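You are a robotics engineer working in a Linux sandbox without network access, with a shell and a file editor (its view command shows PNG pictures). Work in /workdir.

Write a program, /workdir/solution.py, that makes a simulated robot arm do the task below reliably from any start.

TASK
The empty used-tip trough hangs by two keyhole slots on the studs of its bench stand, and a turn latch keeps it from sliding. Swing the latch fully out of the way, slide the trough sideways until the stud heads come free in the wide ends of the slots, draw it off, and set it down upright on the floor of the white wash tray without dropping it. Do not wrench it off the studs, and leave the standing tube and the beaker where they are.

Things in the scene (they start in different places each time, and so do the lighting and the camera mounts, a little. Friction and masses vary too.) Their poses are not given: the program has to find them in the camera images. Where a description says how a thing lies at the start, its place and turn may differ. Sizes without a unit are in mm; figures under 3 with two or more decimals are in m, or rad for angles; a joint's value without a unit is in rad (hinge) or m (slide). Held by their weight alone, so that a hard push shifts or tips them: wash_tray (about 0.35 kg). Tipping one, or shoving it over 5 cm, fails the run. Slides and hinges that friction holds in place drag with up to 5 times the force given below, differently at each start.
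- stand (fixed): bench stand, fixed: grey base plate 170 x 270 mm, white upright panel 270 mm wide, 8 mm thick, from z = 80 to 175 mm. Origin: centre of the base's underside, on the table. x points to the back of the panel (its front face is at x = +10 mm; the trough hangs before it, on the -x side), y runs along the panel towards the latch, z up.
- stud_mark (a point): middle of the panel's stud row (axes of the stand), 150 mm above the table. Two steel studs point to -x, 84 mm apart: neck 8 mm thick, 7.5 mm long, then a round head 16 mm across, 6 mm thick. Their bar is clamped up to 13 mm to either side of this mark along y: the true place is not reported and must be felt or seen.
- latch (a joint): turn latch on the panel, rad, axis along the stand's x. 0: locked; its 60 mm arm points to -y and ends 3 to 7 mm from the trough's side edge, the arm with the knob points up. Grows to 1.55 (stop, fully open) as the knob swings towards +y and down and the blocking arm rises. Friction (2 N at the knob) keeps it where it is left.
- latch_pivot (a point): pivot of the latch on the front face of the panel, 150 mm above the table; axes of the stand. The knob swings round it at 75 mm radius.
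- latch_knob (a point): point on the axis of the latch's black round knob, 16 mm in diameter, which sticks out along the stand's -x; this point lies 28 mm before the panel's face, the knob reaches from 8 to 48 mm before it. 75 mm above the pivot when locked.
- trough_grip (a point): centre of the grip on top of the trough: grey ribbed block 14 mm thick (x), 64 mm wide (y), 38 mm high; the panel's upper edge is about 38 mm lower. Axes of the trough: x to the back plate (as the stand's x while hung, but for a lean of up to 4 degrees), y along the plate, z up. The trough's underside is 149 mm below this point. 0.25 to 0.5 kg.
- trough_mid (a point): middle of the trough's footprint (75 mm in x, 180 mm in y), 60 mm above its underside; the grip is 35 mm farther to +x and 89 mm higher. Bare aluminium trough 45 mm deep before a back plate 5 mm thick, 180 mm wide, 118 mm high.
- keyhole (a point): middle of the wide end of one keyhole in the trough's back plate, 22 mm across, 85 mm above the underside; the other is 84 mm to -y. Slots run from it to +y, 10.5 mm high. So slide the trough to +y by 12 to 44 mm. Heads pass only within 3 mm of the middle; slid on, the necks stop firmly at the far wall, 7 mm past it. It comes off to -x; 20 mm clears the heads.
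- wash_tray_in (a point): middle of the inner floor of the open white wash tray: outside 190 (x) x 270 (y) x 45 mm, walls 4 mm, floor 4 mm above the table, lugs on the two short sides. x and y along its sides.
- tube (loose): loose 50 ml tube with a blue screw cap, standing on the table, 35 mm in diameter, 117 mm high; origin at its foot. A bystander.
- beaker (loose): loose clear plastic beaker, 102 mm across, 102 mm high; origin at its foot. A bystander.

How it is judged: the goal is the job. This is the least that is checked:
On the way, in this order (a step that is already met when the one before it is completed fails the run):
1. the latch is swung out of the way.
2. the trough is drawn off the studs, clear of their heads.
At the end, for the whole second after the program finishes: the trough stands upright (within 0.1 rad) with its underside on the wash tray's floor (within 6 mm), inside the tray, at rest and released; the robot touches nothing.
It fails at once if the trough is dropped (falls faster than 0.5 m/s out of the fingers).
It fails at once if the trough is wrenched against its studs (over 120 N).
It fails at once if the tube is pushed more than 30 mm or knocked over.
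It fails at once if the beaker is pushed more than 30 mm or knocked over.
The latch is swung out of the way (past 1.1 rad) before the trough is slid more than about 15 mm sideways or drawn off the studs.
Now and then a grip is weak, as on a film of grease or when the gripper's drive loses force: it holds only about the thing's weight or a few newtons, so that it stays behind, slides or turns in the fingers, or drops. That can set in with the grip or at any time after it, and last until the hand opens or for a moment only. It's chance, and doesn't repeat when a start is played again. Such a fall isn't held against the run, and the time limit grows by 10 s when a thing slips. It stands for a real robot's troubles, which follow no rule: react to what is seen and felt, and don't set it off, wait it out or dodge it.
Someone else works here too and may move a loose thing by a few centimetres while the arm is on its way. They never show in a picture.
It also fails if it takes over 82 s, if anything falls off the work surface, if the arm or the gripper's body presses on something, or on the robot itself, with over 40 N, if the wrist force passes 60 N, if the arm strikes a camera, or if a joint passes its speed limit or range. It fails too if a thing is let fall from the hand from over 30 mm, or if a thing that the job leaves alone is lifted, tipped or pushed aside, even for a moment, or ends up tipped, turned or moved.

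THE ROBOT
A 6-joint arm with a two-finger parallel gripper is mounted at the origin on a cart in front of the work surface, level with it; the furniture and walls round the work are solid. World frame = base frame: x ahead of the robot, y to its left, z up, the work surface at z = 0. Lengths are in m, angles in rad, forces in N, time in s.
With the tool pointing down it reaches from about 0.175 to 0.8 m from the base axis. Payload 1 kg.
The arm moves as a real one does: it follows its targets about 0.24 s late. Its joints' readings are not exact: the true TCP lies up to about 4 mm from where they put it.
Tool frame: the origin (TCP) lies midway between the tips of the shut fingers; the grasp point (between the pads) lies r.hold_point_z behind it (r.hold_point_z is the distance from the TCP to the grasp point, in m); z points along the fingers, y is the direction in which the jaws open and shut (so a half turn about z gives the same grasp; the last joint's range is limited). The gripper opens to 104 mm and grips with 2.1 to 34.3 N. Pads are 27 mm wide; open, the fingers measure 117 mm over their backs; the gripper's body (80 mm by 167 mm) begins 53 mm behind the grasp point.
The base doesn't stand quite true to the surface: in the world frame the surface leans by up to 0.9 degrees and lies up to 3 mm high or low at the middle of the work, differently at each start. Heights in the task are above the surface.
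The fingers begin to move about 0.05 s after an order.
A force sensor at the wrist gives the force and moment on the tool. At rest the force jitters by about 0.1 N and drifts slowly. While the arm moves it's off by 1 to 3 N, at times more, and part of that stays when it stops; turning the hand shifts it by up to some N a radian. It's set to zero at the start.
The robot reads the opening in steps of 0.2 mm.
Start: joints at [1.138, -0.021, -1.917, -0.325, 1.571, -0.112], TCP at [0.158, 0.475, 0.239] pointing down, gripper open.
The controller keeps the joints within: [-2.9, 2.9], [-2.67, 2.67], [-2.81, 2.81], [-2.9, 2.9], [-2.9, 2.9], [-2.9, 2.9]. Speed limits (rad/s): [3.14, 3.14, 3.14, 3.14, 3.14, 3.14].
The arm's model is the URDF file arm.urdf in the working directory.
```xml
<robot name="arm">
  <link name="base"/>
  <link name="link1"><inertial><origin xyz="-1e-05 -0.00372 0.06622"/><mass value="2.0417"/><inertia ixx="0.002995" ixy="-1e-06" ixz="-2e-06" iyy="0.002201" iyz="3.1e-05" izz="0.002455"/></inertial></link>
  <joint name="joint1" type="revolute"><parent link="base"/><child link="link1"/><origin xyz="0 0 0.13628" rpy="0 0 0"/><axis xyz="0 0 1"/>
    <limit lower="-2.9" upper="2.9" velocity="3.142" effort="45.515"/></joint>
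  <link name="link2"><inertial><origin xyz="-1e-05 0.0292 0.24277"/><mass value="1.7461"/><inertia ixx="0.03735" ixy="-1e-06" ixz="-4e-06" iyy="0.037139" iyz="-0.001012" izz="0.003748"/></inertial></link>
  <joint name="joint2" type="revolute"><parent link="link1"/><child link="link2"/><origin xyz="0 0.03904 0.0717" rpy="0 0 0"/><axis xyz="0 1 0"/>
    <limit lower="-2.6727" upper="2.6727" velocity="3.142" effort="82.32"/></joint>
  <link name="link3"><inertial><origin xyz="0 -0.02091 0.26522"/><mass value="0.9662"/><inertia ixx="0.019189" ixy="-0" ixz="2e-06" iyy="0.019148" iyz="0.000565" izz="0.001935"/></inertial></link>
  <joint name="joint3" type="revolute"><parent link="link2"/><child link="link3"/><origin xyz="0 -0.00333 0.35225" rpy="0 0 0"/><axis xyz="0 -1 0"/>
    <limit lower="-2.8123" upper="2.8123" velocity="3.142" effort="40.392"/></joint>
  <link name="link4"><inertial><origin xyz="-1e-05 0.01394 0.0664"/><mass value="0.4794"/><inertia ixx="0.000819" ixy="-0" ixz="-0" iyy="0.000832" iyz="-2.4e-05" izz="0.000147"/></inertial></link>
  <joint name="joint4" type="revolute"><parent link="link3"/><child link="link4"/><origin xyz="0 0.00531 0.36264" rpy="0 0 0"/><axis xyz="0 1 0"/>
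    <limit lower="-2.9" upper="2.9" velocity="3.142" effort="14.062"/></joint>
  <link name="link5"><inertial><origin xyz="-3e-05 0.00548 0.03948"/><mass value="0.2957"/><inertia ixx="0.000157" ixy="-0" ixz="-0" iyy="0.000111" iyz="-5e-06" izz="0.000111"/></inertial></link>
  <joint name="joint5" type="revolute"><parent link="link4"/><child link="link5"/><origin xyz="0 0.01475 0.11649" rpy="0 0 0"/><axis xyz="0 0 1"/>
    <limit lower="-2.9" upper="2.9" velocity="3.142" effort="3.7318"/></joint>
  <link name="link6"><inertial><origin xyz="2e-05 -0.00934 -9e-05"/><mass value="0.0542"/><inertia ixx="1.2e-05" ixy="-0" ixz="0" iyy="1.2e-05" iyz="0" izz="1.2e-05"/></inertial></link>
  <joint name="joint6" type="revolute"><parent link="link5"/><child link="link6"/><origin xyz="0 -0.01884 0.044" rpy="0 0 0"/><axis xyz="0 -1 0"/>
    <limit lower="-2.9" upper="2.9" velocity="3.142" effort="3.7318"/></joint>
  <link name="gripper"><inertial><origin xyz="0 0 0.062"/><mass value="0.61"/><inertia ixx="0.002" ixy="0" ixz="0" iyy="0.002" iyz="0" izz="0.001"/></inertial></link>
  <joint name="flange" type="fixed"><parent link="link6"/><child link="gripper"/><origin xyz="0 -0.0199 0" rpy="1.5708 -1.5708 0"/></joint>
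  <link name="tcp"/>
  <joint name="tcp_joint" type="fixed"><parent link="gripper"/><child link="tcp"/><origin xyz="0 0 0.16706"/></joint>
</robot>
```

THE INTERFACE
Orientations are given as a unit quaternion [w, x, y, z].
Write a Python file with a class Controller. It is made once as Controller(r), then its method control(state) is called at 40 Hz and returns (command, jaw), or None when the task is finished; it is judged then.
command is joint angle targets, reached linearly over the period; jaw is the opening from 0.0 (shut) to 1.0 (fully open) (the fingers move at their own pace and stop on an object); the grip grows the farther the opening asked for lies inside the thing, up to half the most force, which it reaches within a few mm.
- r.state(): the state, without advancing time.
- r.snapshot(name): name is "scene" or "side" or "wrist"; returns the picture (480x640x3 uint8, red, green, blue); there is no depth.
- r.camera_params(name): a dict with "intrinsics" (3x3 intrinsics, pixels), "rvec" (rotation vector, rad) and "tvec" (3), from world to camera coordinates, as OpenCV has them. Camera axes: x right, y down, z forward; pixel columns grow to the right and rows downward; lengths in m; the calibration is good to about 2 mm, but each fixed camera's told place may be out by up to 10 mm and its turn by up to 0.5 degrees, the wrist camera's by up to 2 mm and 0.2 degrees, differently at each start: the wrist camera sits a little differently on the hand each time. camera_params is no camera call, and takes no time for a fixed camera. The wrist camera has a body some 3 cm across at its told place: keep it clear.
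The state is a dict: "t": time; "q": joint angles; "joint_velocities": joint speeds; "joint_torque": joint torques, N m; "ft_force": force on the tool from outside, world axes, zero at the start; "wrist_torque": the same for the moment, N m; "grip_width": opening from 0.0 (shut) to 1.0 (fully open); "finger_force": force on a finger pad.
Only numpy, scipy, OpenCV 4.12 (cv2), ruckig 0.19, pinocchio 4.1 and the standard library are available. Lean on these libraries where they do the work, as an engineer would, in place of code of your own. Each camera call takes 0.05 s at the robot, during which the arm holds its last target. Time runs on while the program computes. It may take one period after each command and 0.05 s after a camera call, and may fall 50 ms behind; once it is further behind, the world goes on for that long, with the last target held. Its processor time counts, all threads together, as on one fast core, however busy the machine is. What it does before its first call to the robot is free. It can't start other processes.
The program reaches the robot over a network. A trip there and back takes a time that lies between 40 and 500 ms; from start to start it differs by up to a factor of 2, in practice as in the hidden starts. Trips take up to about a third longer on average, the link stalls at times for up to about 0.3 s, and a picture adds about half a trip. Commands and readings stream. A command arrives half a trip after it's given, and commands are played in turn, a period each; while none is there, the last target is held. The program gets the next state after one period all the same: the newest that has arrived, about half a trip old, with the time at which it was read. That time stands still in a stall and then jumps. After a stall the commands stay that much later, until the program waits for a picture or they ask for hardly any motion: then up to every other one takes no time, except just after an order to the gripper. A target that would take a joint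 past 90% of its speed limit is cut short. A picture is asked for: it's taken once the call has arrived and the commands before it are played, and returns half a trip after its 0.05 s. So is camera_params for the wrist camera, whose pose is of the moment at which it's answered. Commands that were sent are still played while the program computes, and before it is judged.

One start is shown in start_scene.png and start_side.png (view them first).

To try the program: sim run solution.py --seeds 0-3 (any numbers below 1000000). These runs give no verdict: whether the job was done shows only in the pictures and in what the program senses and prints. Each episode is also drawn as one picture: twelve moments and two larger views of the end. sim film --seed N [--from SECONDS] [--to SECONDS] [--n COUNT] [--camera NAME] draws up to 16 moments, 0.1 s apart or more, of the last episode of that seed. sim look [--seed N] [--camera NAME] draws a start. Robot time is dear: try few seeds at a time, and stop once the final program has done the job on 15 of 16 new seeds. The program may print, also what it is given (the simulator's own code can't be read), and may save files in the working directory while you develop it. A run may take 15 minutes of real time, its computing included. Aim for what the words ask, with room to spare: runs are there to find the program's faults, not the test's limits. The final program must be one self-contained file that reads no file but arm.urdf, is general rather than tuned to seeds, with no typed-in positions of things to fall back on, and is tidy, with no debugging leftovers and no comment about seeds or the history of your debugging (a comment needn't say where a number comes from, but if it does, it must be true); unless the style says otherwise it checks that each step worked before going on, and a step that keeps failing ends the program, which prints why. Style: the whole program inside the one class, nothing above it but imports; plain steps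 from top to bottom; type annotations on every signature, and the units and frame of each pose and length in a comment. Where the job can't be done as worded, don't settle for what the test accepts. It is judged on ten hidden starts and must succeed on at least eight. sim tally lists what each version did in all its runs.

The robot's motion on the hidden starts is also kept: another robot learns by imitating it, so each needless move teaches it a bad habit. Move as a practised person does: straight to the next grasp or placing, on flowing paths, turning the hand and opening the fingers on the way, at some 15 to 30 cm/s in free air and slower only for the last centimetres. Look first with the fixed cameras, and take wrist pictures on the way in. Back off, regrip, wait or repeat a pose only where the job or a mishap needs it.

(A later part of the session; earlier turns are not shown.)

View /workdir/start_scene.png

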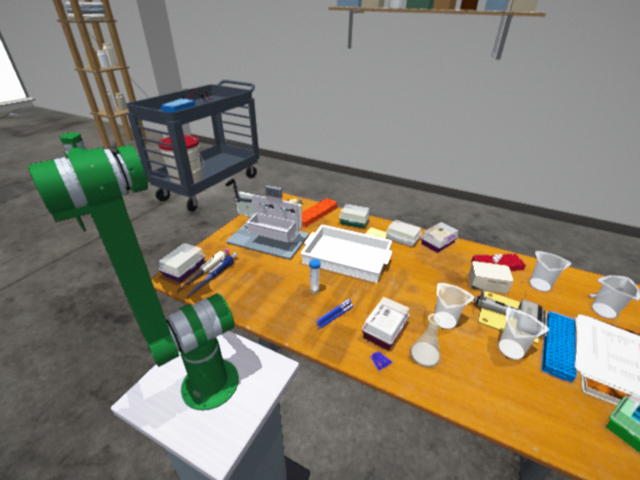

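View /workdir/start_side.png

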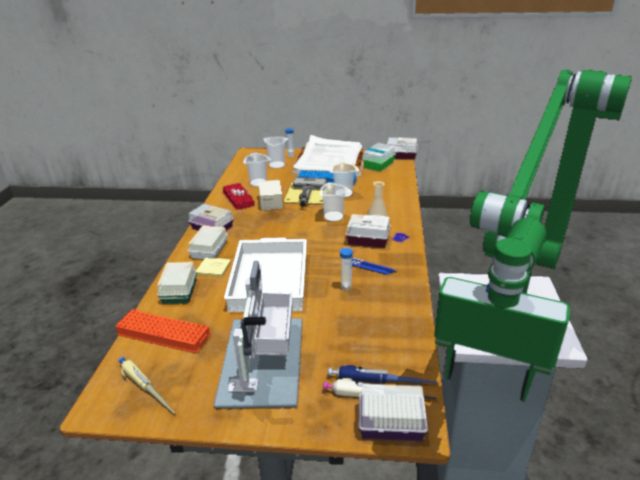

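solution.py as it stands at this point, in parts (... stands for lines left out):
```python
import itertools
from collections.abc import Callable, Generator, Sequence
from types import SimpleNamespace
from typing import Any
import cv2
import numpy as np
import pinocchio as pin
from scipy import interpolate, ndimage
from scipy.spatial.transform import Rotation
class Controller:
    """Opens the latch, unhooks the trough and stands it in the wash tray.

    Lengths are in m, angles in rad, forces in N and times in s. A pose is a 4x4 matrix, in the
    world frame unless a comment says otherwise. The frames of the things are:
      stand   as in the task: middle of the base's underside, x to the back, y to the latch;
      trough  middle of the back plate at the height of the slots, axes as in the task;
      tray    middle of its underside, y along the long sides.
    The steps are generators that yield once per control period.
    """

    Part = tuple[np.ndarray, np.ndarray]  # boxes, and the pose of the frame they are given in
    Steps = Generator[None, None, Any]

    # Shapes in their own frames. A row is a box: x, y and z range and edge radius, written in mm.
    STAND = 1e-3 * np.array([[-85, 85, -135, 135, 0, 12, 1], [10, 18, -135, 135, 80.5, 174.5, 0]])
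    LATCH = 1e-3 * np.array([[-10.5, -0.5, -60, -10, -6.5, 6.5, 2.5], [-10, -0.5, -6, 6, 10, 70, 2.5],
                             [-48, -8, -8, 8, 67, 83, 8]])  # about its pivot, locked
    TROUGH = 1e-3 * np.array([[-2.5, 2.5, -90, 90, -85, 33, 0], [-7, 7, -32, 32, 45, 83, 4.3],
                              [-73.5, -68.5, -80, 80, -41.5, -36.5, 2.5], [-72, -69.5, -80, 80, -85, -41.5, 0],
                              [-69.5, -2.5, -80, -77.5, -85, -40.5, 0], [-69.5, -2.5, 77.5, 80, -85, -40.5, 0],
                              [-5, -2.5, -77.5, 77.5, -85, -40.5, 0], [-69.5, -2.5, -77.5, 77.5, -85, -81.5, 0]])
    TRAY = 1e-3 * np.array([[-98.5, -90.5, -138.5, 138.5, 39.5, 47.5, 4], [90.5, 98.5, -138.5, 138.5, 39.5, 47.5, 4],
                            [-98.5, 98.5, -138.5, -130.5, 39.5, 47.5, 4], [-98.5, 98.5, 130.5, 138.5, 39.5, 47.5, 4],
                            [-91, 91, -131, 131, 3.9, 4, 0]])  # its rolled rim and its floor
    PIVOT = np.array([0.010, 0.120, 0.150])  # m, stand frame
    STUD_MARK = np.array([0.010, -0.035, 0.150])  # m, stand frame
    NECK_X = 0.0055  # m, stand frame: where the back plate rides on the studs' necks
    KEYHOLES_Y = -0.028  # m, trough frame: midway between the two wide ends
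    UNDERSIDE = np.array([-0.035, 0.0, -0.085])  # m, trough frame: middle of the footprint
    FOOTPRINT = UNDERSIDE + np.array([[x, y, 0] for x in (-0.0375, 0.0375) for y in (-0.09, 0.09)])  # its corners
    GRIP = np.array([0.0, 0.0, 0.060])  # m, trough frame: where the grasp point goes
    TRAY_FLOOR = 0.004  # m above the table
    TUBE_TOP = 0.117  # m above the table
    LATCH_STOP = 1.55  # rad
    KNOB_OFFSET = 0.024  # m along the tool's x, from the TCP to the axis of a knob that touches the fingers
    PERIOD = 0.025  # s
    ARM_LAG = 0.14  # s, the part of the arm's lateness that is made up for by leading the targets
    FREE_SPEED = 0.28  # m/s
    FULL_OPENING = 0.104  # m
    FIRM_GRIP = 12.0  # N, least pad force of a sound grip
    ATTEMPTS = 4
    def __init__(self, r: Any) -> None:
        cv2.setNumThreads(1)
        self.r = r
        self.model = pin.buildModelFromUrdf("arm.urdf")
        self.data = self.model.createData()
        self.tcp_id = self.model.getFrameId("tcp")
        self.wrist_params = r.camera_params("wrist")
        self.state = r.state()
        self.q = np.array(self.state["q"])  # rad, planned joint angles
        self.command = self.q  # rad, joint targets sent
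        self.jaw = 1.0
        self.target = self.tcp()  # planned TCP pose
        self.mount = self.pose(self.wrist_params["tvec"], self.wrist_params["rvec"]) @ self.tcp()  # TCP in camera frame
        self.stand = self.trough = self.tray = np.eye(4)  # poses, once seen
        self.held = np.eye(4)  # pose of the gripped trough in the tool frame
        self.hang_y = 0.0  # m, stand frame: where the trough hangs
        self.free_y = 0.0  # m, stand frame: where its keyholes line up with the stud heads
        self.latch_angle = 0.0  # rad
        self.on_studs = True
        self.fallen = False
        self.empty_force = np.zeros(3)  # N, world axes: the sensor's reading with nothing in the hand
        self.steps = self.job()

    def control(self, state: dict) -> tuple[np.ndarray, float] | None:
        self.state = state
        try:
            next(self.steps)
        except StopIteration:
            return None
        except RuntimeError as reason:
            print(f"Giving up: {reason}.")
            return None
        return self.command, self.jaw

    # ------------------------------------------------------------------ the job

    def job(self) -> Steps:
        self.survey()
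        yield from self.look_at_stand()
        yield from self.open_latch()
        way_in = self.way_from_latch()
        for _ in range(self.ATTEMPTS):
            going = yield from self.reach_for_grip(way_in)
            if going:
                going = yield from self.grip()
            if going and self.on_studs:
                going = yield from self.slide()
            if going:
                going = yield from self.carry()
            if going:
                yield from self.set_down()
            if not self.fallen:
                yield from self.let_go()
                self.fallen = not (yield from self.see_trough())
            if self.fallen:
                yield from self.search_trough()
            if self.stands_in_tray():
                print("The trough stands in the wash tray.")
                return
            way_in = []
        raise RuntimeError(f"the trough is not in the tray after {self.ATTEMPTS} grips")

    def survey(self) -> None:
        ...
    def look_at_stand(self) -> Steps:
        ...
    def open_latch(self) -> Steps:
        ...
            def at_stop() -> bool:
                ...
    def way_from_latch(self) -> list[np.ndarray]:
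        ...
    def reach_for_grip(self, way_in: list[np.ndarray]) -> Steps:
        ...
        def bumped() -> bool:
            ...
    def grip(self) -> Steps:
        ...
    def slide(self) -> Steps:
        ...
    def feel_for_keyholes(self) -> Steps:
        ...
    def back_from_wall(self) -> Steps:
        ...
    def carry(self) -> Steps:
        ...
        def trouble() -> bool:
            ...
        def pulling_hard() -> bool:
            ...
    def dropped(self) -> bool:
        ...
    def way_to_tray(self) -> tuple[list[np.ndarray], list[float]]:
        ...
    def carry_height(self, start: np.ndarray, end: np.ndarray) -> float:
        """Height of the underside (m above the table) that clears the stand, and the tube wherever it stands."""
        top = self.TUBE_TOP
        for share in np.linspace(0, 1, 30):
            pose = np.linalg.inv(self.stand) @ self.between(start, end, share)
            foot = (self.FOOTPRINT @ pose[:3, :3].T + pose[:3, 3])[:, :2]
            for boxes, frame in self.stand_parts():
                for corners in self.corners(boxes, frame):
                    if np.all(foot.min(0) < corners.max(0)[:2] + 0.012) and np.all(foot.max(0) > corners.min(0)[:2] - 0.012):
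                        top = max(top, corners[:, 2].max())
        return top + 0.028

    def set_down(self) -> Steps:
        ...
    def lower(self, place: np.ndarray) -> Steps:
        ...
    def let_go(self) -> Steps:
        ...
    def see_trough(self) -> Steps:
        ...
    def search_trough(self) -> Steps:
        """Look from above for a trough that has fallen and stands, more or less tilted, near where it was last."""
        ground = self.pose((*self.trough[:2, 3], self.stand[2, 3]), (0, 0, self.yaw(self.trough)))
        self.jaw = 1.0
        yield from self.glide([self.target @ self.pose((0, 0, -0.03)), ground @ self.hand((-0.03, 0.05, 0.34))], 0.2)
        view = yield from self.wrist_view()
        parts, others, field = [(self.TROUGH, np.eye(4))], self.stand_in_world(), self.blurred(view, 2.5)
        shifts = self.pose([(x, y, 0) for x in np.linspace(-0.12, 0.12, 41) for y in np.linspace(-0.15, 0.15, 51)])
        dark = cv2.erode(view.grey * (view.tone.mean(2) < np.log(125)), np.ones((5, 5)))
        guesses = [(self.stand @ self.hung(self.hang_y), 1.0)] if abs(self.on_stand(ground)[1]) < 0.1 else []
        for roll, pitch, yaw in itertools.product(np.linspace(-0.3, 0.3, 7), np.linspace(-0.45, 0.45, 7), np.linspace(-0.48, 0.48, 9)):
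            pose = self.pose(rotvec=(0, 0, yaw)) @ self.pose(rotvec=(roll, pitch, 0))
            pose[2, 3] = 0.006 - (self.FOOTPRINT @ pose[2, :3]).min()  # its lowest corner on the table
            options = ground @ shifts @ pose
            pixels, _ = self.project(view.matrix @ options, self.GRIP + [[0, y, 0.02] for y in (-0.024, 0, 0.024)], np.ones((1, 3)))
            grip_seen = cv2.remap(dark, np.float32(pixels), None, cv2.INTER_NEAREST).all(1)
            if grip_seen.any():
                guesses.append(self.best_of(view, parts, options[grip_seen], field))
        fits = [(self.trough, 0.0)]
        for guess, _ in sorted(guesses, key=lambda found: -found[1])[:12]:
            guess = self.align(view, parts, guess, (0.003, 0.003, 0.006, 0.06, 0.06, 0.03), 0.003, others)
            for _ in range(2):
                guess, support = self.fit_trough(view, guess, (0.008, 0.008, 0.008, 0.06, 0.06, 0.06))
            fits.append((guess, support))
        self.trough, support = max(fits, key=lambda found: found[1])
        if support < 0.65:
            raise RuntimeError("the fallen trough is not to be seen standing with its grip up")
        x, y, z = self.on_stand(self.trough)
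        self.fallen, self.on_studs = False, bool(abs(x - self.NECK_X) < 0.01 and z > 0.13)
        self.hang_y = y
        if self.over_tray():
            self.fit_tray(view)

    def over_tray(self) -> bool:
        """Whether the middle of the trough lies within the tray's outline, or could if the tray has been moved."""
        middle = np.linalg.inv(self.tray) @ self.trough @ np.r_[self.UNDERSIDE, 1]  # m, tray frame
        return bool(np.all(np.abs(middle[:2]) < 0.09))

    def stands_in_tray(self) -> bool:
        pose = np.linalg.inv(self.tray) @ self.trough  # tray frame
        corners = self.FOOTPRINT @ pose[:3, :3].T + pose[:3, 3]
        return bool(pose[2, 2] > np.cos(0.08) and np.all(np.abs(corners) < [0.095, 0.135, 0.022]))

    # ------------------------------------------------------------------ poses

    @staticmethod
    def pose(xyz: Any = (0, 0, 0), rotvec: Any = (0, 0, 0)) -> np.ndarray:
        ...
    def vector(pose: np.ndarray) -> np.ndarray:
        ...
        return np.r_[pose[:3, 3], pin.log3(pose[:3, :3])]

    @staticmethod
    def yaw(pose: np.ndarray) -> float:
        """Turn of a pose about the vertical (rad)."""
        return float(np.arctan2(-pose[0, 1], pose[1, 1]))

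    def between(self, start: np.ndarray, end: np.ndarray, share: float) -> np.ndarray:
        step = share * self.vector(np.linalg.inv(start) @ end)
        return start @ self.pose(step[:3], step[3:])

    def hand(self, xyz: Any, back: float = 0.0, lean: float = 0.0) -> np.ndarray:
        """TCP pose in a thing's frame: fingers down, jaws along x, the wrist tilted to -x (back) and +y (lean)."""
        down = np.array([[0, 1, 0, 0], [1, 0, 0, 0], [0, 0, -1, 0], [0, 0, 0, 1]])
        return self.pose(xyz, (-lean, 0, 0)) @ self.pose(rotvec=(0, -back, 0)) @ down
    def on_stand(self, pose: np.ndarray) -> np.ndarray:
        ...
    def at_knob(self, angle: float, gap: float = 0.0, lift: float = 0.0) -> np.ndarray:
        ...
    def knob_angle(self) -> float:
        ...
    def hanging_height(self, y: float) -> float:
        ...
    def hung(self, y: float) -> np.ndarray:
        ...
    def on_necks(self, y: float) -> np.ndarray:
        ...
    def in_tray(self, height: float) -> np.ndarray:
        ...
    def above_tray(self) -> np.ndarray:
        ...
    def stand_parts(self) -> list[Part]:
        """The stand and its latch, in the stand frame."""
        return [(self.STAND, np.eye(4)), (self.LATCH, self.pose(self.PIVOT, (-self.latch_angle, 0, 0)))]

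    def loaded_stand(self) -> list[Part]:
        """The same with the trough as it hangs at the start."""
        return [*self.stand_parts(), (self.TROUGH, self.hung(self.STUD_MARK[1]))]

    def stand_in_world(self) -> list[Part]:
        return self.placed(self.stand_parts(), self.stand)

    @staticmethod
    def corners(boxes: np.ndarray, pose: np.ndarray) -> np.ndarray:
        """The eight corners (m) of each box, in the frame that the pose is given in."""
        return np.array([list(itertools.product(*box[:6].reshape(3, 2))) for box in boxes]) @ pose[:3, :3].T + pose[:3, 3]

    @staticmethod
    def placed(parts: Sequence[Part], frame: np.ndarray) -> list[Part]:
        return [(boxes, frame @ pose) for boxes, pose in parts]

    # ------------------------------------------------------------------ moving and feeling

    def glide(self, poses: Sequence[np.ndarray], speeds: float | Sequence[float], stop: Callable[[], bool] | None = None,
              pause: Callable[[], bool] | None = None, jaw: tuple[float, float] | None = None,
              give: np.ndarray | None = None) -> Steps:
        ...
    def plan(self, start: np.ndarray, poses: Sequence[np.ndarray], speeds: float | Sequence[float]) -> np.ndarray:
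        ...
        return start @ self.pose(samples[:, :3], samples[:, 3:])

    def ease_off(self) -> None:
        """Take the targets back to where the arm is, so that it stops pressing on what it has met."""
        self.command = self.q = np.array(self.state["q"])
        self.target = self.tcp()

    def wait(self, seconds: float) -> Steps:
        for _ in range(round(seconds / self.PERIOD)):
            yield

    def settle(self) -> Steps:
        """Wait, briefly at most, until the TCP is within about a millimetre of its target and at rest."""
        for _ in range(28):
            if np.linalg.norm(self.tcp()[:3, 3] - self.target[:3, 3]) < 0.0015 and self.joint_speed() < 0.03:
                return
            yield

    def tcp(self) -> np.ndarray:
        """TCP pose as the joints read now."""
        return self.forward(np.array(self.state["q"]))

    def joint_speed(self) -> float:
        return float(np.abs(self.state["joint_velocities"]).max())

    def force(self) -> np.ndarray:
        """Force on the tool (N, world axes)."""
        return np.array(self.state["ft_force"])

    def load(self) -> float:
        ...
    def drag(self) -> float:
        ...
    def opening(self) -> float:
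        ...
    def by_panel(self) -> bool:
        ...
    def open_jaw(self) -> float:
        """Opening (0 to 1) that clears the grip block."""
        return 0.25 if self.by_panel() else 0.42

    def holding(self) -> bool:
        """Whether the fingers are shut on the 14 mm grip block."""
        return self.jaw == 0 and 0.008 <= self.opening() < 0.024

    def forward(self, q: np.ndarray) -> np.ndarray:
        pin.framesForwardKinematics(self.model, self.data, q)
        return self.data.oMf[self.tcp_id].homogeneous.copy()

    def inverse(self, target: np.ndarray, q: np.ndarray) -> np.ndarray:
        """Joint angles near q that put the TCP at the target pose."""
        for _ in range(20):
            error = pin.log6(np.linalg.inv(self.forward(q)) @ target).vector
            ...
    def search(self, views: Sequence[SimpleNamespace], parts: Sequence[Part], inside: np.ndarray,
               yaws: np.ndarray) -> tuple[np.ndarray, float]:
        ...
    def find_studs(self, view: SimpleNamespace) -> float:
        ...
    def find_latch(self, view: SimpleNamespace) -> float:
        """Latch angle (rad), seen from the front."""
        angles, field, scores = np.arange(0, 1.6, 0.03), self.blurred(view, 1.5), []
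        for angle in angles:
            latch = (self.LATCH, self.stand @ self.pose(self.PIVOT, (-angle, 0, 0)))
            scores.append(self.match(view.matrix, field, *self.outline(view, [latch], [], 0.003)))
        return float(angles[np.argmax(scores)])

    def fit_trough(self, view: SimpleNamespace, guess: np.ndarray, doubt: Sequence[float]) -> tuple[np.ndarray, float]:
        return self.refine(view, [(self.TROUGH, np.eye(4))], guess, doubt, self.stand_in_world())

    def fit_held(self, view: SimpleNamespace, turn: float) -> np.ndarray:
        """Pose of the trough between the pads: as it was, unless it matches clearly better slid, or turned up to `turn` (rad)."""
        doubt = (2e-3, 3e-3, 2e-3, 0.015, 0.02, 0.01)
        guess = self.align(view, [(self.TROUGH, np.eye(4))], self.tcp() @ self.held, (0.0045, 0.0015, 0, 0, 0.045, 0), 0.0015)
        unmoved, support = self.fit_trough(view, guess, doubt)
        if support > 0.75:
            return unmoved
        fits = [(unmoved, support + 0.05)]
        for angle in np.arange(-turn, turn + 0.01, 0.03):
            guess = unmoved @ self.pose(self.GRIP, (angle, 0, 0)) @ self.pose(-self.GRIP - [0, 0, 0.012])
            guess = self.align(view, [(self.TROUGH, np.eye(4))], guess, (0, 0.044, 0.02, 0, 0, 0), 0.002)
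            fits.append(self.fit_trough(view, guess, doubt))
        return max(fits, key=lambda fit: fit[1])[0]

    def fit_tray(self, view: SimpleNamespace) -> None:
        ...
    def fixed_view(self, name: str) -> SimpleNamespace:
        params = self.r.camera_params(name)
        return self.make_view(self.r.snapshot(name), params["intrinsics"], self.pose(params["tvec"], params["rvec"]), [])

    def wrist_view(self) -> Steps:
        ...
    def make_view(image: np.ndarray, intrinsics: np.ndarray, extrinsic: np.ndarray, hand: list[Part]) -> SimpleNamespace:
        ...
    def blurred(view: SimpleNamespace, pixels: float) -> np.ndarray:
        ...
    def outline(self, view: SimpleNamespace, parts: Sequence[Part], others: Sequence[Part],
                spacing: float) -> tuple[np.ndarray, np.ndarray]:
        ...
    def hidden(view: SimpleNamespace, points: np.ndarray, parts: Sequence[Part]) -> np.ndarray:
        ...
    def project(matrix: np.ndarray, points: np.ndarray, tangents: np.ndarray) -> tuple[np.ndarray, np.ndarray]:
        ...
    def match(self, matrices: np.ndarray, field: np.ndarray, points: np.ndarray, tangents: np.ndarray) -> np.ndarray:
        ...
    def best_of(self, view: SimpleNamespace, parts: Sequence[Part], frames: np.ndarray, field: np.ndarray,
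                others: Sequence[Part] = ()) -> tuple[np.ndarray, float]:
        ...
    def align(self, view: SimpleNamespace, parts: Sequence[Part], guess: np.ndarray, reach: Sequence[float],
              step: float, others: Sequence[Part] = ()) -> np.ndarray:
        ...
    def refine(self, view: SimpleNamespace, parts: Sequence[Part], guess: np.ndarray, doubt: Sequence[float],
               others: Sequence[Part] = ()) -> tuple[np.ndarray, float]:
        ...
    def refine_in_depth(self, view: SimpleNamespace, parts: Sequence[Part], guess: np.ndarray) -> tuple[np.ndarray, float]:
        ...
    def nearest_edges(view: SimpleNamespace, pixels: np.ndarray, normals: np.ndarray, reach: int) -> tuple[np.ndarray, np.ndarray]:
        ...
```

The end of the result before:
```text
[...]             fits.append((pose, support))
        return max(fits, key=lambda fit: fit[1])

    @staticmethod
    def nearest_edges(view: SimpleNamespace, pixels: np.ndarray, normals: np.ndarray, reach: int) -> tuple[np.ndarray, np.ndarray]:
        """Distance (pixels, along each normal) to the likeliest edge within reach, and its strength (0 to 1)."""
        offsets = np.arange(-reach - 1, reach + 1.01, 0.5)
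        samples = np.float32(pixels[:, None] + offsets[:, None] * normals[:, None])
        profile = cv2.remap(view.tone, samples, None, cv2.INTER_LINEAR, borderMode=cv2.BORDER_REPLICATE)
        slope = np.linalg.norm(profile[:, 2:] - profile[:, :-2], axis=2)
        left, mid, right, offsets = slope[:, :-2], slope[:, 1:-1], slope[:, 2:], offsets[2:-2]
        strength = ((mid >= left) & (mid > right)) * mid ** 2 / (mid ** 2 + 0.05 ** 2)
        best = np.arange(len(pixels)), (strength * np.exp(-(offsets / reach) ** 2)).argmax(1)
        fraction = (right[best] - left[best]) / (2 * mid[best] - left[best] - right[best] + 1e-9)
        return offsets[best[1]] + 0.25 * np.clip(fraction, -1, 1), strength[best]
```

```bash
cd /workdir && cat dev/ed.py; awk 'length>120 {print NR": "$0}' solution.py; sed -n 706,717p solution.py; cp solution.py dev/v_pretidy.py
```

```text
s=open('solution.py').read()
def rep(a,b,n=1):
    global s
    assert s.count(a)==n,(s.count(a),a)
    s=s.replace(a,b)
def sec(a,b,new):
    global s
    i=s.index(a);j=s.index(b,i);s=s[:i]+new+s[j:]
def save(): open('solution.py','w').write(s)
125:             inside = np.array([[x, y, z] for x, z in ((-0.03, 0.01), (-0.03, 0.09), (0, 0.14)) for y in (-0.07, -0.02, 0.03)])
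147:         self.trough, _ = self.fit_trough(view, self.stand @ self.hung(self.STUD_MARK[1]), (3e-4, 3e-3, 2e-4, 1e-3, 0.02, 2e-3))
197:         """Bring the open fingers round the grip block, by way of the given TCP poses. Returns whether they got there."""
285:         yield from self.glide([self.on_necks(self.free_y + 0.035)], 0.015, lambda: self.drag() > 4, give=self.stand[:3, 0])
359:         path += [self.between(clear, rise, 0.25), rise, self.between(rise, over, share), self.between(rise, over, 1 - share), over, end]
370:                     if np.all(foot.min(0) < corners.max(0)[:2] + 0.012) and np.all(foot.max(0) > corners.min(0)[:2] - 0.012):
423:             guess, _ = self.best_of(view, [(self.TROUGH, np.eye(4))], options, self.blurred(view, 1.0), self.stand_in_world())
443:         for roll, pitch, yaw in itertools.product(np.linspace(-0.3, 0.3, 7), np.linspace(-0.45, 0.45, 7), np.linspace(-0.48, 0.48, 9)):
447:             pixels, _ = self.project(view.matrix @ options, self.GRIP + [[0, y, 0.02] for y in (-0.024, 0, 0.024)], np.ones((1, 3)))
526:         return float(np.arcsin(np.clip((side[:3, 3] - self.PIVOT) @ normal / 0.075, -1, 1)) - np.arctan2(normal[2], normal[1]))
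562:         return np.array([list(itertools.product(*box[:6].reshape(3, 2))) for box in boxes]) @ pose[:3, :3].T + pose[:3, 3]
570:     def glide(self, poses: Sequence[np.ndarray], speeds: float | Sequence[float], stop: Callable[[], bool] | None = None,
616:         limit = np.minimum(np.minimum.accumulate(limit - gain) + gain, np.minimum.accumulate((limit + gain)[::-1])[::-1] - gain)
692:         """Pose on the table, anywhere in reach before the robot, at which the parts best match the views; and its score."""
717:         stud, y, z = (a.ravel() for a in np.meshgrid([-0.042, 0.042], np.arange(0, 0.0455, 0.00025), np.arange(0, 0.0036, 0.0005)))
727:         miss = np.min([np.hypot(p[:, 1] - stud - middles[:, None], p[:, 2] - self.STUD_MARK[2]) for p in passing], axis=0)
744:         """Pose of the trough between the pads: as it was, unless it matches clearly better slid, or turned up to `turn` (rad)."""
746:         guess = self.align(view, [(self.TROUGH, np.eye(4))], self.tcp() @ self.held, (0.0045, 0.0015, 0, 0, 0.045, 0), 0.0015)
774:         return self.make_view(self.r.snapshot(name), params["intrinsics"], self.pose(params["tvec"], params["rvec"]), [])
792:     def make_view(image: np.ndarray, intrinsics: np.ndarray, extrinsic: np.ndarray, hand: list[Part]) -> SimpleNamespace:
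885:         return self.best_of(view, parts, guess @ self.pose(grid[:, :3], grid[:, 3:]), self.blurred(view, 500 * step), others)[0]
907:         return guess @ self.pose(change[:3], change[3:]), float(np.mean(strength * (np.abs(gaps - jacobian @ step) < 1.2)))
909:     def refine_in_depth(self, view: SimpleNamespace, parts: Sequence[Part], guess: np.ndarray) -> tuple[np.ndarray, float]:
920:     def nearest_edges(view: SimpleNamespace, pixels: np.ndarray, normals: np.ndarray, reach: int) -> tuple[np.ndarray, np.ndarray]:
            for j, yaw in enumerate(yaws):
                points, tangents = self.outline(view, self.placed(parts, self.pose(middle, (0, 0, yaw))), [], 0.02)
                scores[i, j][likely] = self.match(view.matrix @ moves, field, points, tangents)
        # Each camera may be off by two cells, in its own direction.
        total = (0.8 * ndimage.maximum_filter(scores, (1, 1, 5, 5)) + 0.2 * scores).mean(0)
        j, row, column = np.unravel_index(total.argmax(), total.shape)
        return self.pose(places[row, column], (0, 0, yaws[j])), float(total.max())

    def find_studs(self, view: SimpleNamespace) -> float:
        """Middle of the two studs (m, y in the stand frame): where their heads cover the dark slots."""
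        # Points in the upper part of both slots, level with the plate's front (m, stand frame).
        stud, y, z = (a.ravel() for a in np.meshgrid([-0.042, 0.042], np.arange(0, 0.0455, 0.00025), np.arange(0, 0.0036, 0.0005)))
```

```bash
cd /workdir && cat > dev/tidy.py <<'EOF'
exec(open('dev/ed.py').read())
rep('''    The steps are generators that yield once per control period.
''','''    `stand @ hand((x, y, z))` is a TCP pose whose place is given in m in the stand frame, and
    `tcp @ pose((x, y, z))` one that is shifted by that many m in the tool frame. A tuple of six
    numbers holds m along and rad about the x, y and z axes of the thing being fitted.
    The steps are generators that yield once per control period.
''')
rep('''        self.stand = self.trough = self.tray = np.eye(4)  # poses, once seen
''','''        self.stand, self.trough, self.tray = np.eye(4), np.eye(4), np.eye(4)  # poses, once seen
''')
rep('''        self.jaw = 1.0
        self.target = self.tcp()  # planned''','''        self.jaw = 1.0  # opening asked for, 0 to 1
        self.target = self.tcp()  # planned''')
rep('''float] | None:
        self.state = state
''','''float] | None:
        """Run the job for one period: joint targets (rad) and jaw opening (0 to 1), or None at the end."""
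        self.state = state
''')
rep('''    def job(self) -> Steps:
''','''    def job(self) -> Steps:
        """The whole task. After a step that fails, the trough is let go, looked at and gripped anew."""
''')
rep('''            inside = np.array([[x, y, z] for x, z in ((-0.03, 0.01), (-0.03, 0.09), (0, 0.14)) for y in (-0.07, -0.02, 0.03)])
''','''            inside = np.array([[x, y, z] for x, z in ((-0.03, 0.01), (-0.03, 0.09), (0, 0.14))
                               for y in (-0.07, -0.02, 0.03)])
''')
rep('''        self.trough, _ = self.fit_trough(view, self.stand @ self.hung(self.STUD_MARK[1]), (3e-4, 3e-3, 2e-4, 1e-3, 0.02, 2e-3))
''','''        self.trough, _ = self.fit_trough(view, self.stand @ self.hung(self.STUD_MARK[1]),
                                         (3e-4, 3e-3, 2e-4, 1e-3, 0.02, 2e-3))
''')
rep('"""Bring the open fingers round the grip block, by way of the given TCP poses. Returns whether they got there."""',
    '"""Bring the open fingers round the grip block by way of these TCP poses. Returns whether they got there."""')
rep('''        yield from self.glide([self.on_necks(self.free_y + 0.035)], 0.015, lambda: self.drag() > 4, give=self.stand[:3, 0])
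''','''        yield from self.glide([self.on_necks(self.free_y + 0.035)], 0.015, lambda: self.drag() > 4,
                              give=self.stand[:3, 0])
''')
rep('''        path += [self.between(clear, rise, 0.25), rise, self.between(rise, over, share), self.between(rise, over, 1 - share), over, end]
''','''        path += [self.between(clear, rise, 0.25), rise,
                 self.between(rise, over, share), self.between(rise, over, 1 - share), over, end]
''')
rep('''            foot = (self.FOOTPRINT @ pose[:3, :3].T + pose[:3, 3])[:, :2]
''','''            foot = (self.FOOTPRINT @ pose[:3, :3].T + pose[:3, 3])[:, :2]  # m, stand frame
            low, high = foot.min(0) - 0.012, foot.max(0) + 0.012
''')
rep('''if np.all(foot.min(0) < corners.max(0)[:2] + 0.012) and np.all(foot.max(0) > corners.min(0)[:2] - 0.012):''',
    '''if np.all(low < corners.max(0)[:2]) and np.all(high > corners.min(0)[:2]):''')
rep('''            guess, _ = self.best_of(view, [(self.TROUGH, np.eye(4))], options, self.blurred(view, 1.0), self.stand_in_world())
''','''            guess, _ = self.best_of(view, [(self.TROUGH, np.eye(4))], options, self.blurred(view, 1.0),
                                    self.stand_in_world())
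''')
rep('''        for roll, pitch, yaw in itertools.product(np.linspace(-0.3, 0.3, 7), np.linspace(-0.45, 0.45, 7), np.linspace(-0.48, 0.48, 9)):
''','''        on_grip = self.GRIP + [[0, y, 0.02] for y in (-0.024, 0, 0.024)]  # m, trough frame: these must look dark
        for roll, pitch, yaw in itertools.product(np.linspace(-0.3, 0.3, 7), np.linspace(-0.45, 0.45, 7),
                                                  np.linspace(-0.48, 0.48, 9)):
''')
rep('''self.project(view.matrix @ options, self.GRIP + [[0, y, 0.02] for y in (-0.024, 0, 0.024)], np.ones((1, 3)))''',
    '''self.project(view.matrix @ options, on_grip, np.ones((1, 3)))''')
rep('''    def stands_in_tray(self) -> bool:
''','''    def stands_in_tray(self) -> bool:
        """Whether the trough, as last seen, is upright with its whole footprint low inside the tray."""
''')
rep('''share: float) -> np.ndarray:
        step =''','''share: float) -> np.ndarray:
        """The pose that lies a share (0 to 1) of the way from start to end."""
        step =''')
rep('''        return float(np.arcsin(np.clip((side[:3, 3] - self.PIVOT) @ normal / 0.075, -1, 1)) - np.arctan2(normal[2], normal[1]))
''','''        sine = np.clip((side[:3, 3] - self.PIVOT) @ normal / 0.075, -1, 1)
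        return float(np.arcsin(sine) - np.arctan2(normal[2], normal[1]))
''')
rep('''    def stand_in_world(self) -> list[Part]:
''','''    def stand_in_world(self) -> list[Part]:
        """The stand and its latch, in the world frame."""
''')
rep('''        return np.array([list(itertools.product(*box[:6].reshape(3, 2))) for box in boxes]) @ pose[:3, :3].T + pose[:3, 3]
''','''        own = np.array([list(itertools.product(*box[:6].reshape(3, 2))) for box in boxes])
        return own @ pose[:3, :3].T + pose[:3, 3]
''')
rep('''frame: np.ndarray) -> list[Part]:
''','''frame: np.ndarray) -> list[Part]:
        """The parts of a thing whose own frame has the given pose."""
''')
rep('''speeds: float | Sequence[float], stop: Callable[[], bool] | None = None,
              pause: Callable[[], bool] | None = None, jaw: tuple[float, float] | None = None,
              give: np.ndarray | None = None) -> Steps:''','''speeds: float | Sequence[float],
              stop: Callable[[], bool] | None = None, pause: Callable[[], bool] | None = None,
              jaw: tuple[float, float] | None = None, give: np.ndarray | None = None) -> Steps:''')
rep('''        limit = np.minimum(np.minimum.accumulate(limit - gain) + gain, np.minimum.accumulate((limit + gain)[::-1])[::-1] - gain)
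''','''        limit = np.minimum(np.minimum.accumulate(limit - gain) + gain,
                           np.minimum.accumulate((limit + gain)[::-1])[::-1] - gain)
''')
rep('''seconds: float) -> Steps:
''','''seconds: float) -> Steps:
        """Hold the targets for that long."""
''')
rep('''    def joint_speed(self) -> float:
''','''    def joint_speed(self) -> float:
        """Speed of the fastest joint (rad/s)."""
''')
rep('''    def forward(self, q: np.ndarray) -> np.ndarray:
''','''    def forward(self, q: np.ndarray) -> np.ndarray:
        """TCP pose at the joint angles q."""
''')
rep('"""Pose on the table, anywhere in reach before the robot, at which the parts best match the views; and its score."""',
    '"""Pose on the table, anywhere in reach, at which the parts best match the views; and its score."""')
rep('''        stud, y, z = (a.ravel() for a in np.meshgrid([-0.042, 0.042], np.arange(0, 0.0455, 0.00025), np.arange(0, 0.0036, 0.0005)))
''','''        grid = np.meshgrid([-0.042, 0.042], np.arange(0, 0.0455, 0.00025), np.arange(0, 0.0036, 0.0005))
        stud, y, z = (axis.ravel() for axis in grid)
''')
rep('''        miss = np.min([np.hypot(p[:, 1] - stud - middles[:, None], p[:, 2] - self.STUD_MARK[2]) for p in passing], axis=0)
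''','''        miss = np.min([np.hypot(p[:, 1] - stud - middles[:, None], p[:, 2] - self.STUD_MARK[2]) for p in passing], 0)
''')
rep('''doubt: Sequence[float]) -> tuple[np.ndarray, float]:
        return self.refine(view, [(self.TROUGH''','''doubt: Sequence[float]) -> tuple[np.ndarray, float]:
        """`refine` for the trough, part of which the stand may hide."""
        return self.refine(view, [(self.TROUGH''')
rep('"""Pose of the trough between the pads: as it was, unless it matches clearly better slid, or turned up to `turn` (rad)."""',
    '"""Pose of the held trough: as it was, unless it matches clearly better slid, or turned up to `turn` (rad)."""')
rep('''        guess = self.align(view, [(self.TROUGH, np.eye(4))], self.tcp() @ self.held, (0.0045, 0.0015, 0, 0, 0.045, 0), 0.0015)
''','''        parts = [(self.TROUGH, np.eye(4))]
        guess = self.align(view, parts, self.tcp() @ self.held, (0.0045, 0.0015, 0, 0, 0.045, 0), 0.0015)
''')
rep('''self.align(view, [(self.TROUGH, np.eye(4))], guess, (0, 0.044''','''self.align(view, parts, guess, (0, 0.044''')
rep('''        params = self.r.camera_params(name)
        return self.make_view(self.r.snapshot(name), params["intrinsics"], self.pose(params["tvec"], params["rvec"]), [])
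''','''        """A picture from a fixed camera."""
        params = self.r.camera_params(name)
        extrinsic = self.pose(params["tvec"], params["rvec"])  # world in the camera frame
        return self.make_view(self.r.snapshot(name), params["intrinsics"], extrinsic, [])
''')
rep('''extrinsic: np.ndarray, hand: list[Part]) -> SimpleNamespace:''','''extrinsic: np.ndarray,
                  hand: list[Part]) -> SimpleNamespace:''')
rep('''        return self.best_of(view, parts, guess @ self.pose(grid[:, :3], grid[:, 3:]), self.blurred(view, 500 * step), others)[0]
''','''        frames = guess @ self.pose(grid[:, :3], grid[:, 3:])
        return self.best_of(view, parts, frames, self.blurred(view, 500 * step), others)[0]
''')
rep('''        return guess @ self.pose(change[:3], change[3:]), float(np.mean(strength * (np.abs(gaps - jacobian @ step) < 1.2)))
''','''        found = strength * (np.abs(gaps - jacobian @ step) < 1.2)
        return guess @ self.pose(change[:3], change[3:]), float(found.mean())
''')
rep('''parts: Sequence[Part], guess: np.ndarray) -> tuple[np.ndarray, float]:
        """The best of''','''parts: Sequence[Part],
                        guess: np.ndarray) -> tuple[np.ndarray, float]:
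        """The best of''')
rep('''normals: np.ndarray, reach: int) ->''','''normals: np.ndarray,
                      reach: int) ->''')
save()
EOF
python3 dev/tidy.py && awk 'length>120 {print NR": "$0}' solution.py; python3 - <<'EOF'
import ast
t=ast.parse(open('/workdir/solution.py').read())
for n in ast.walk(t):
    if isinstance(n,ast.FunctionDef):
        if n.returns is None or any(a.annotation is None and a.arg!='self' for a in n.args.args): print('annot',n.name)
        if not ast.get_docstring(n): print('nodoc',n.name)
print([type(x).__name__ for x in t.body])
EOF
python3 -m pyflakes solution.py 2>&1 | head; grep -n -i "seed\|note(\|debug" solution.py
```

```text
nodoc __init__
nodoc bumped
nodoc trouble
nodoc pulling_hard
nodoc at_stop
['Import', 'ImportFrom', 'ImportFrom', 'ImportFrom', 'Import', 'Import', 'Import', 'ImportFrom', 'ImportFrom', 'ClassDef']
```

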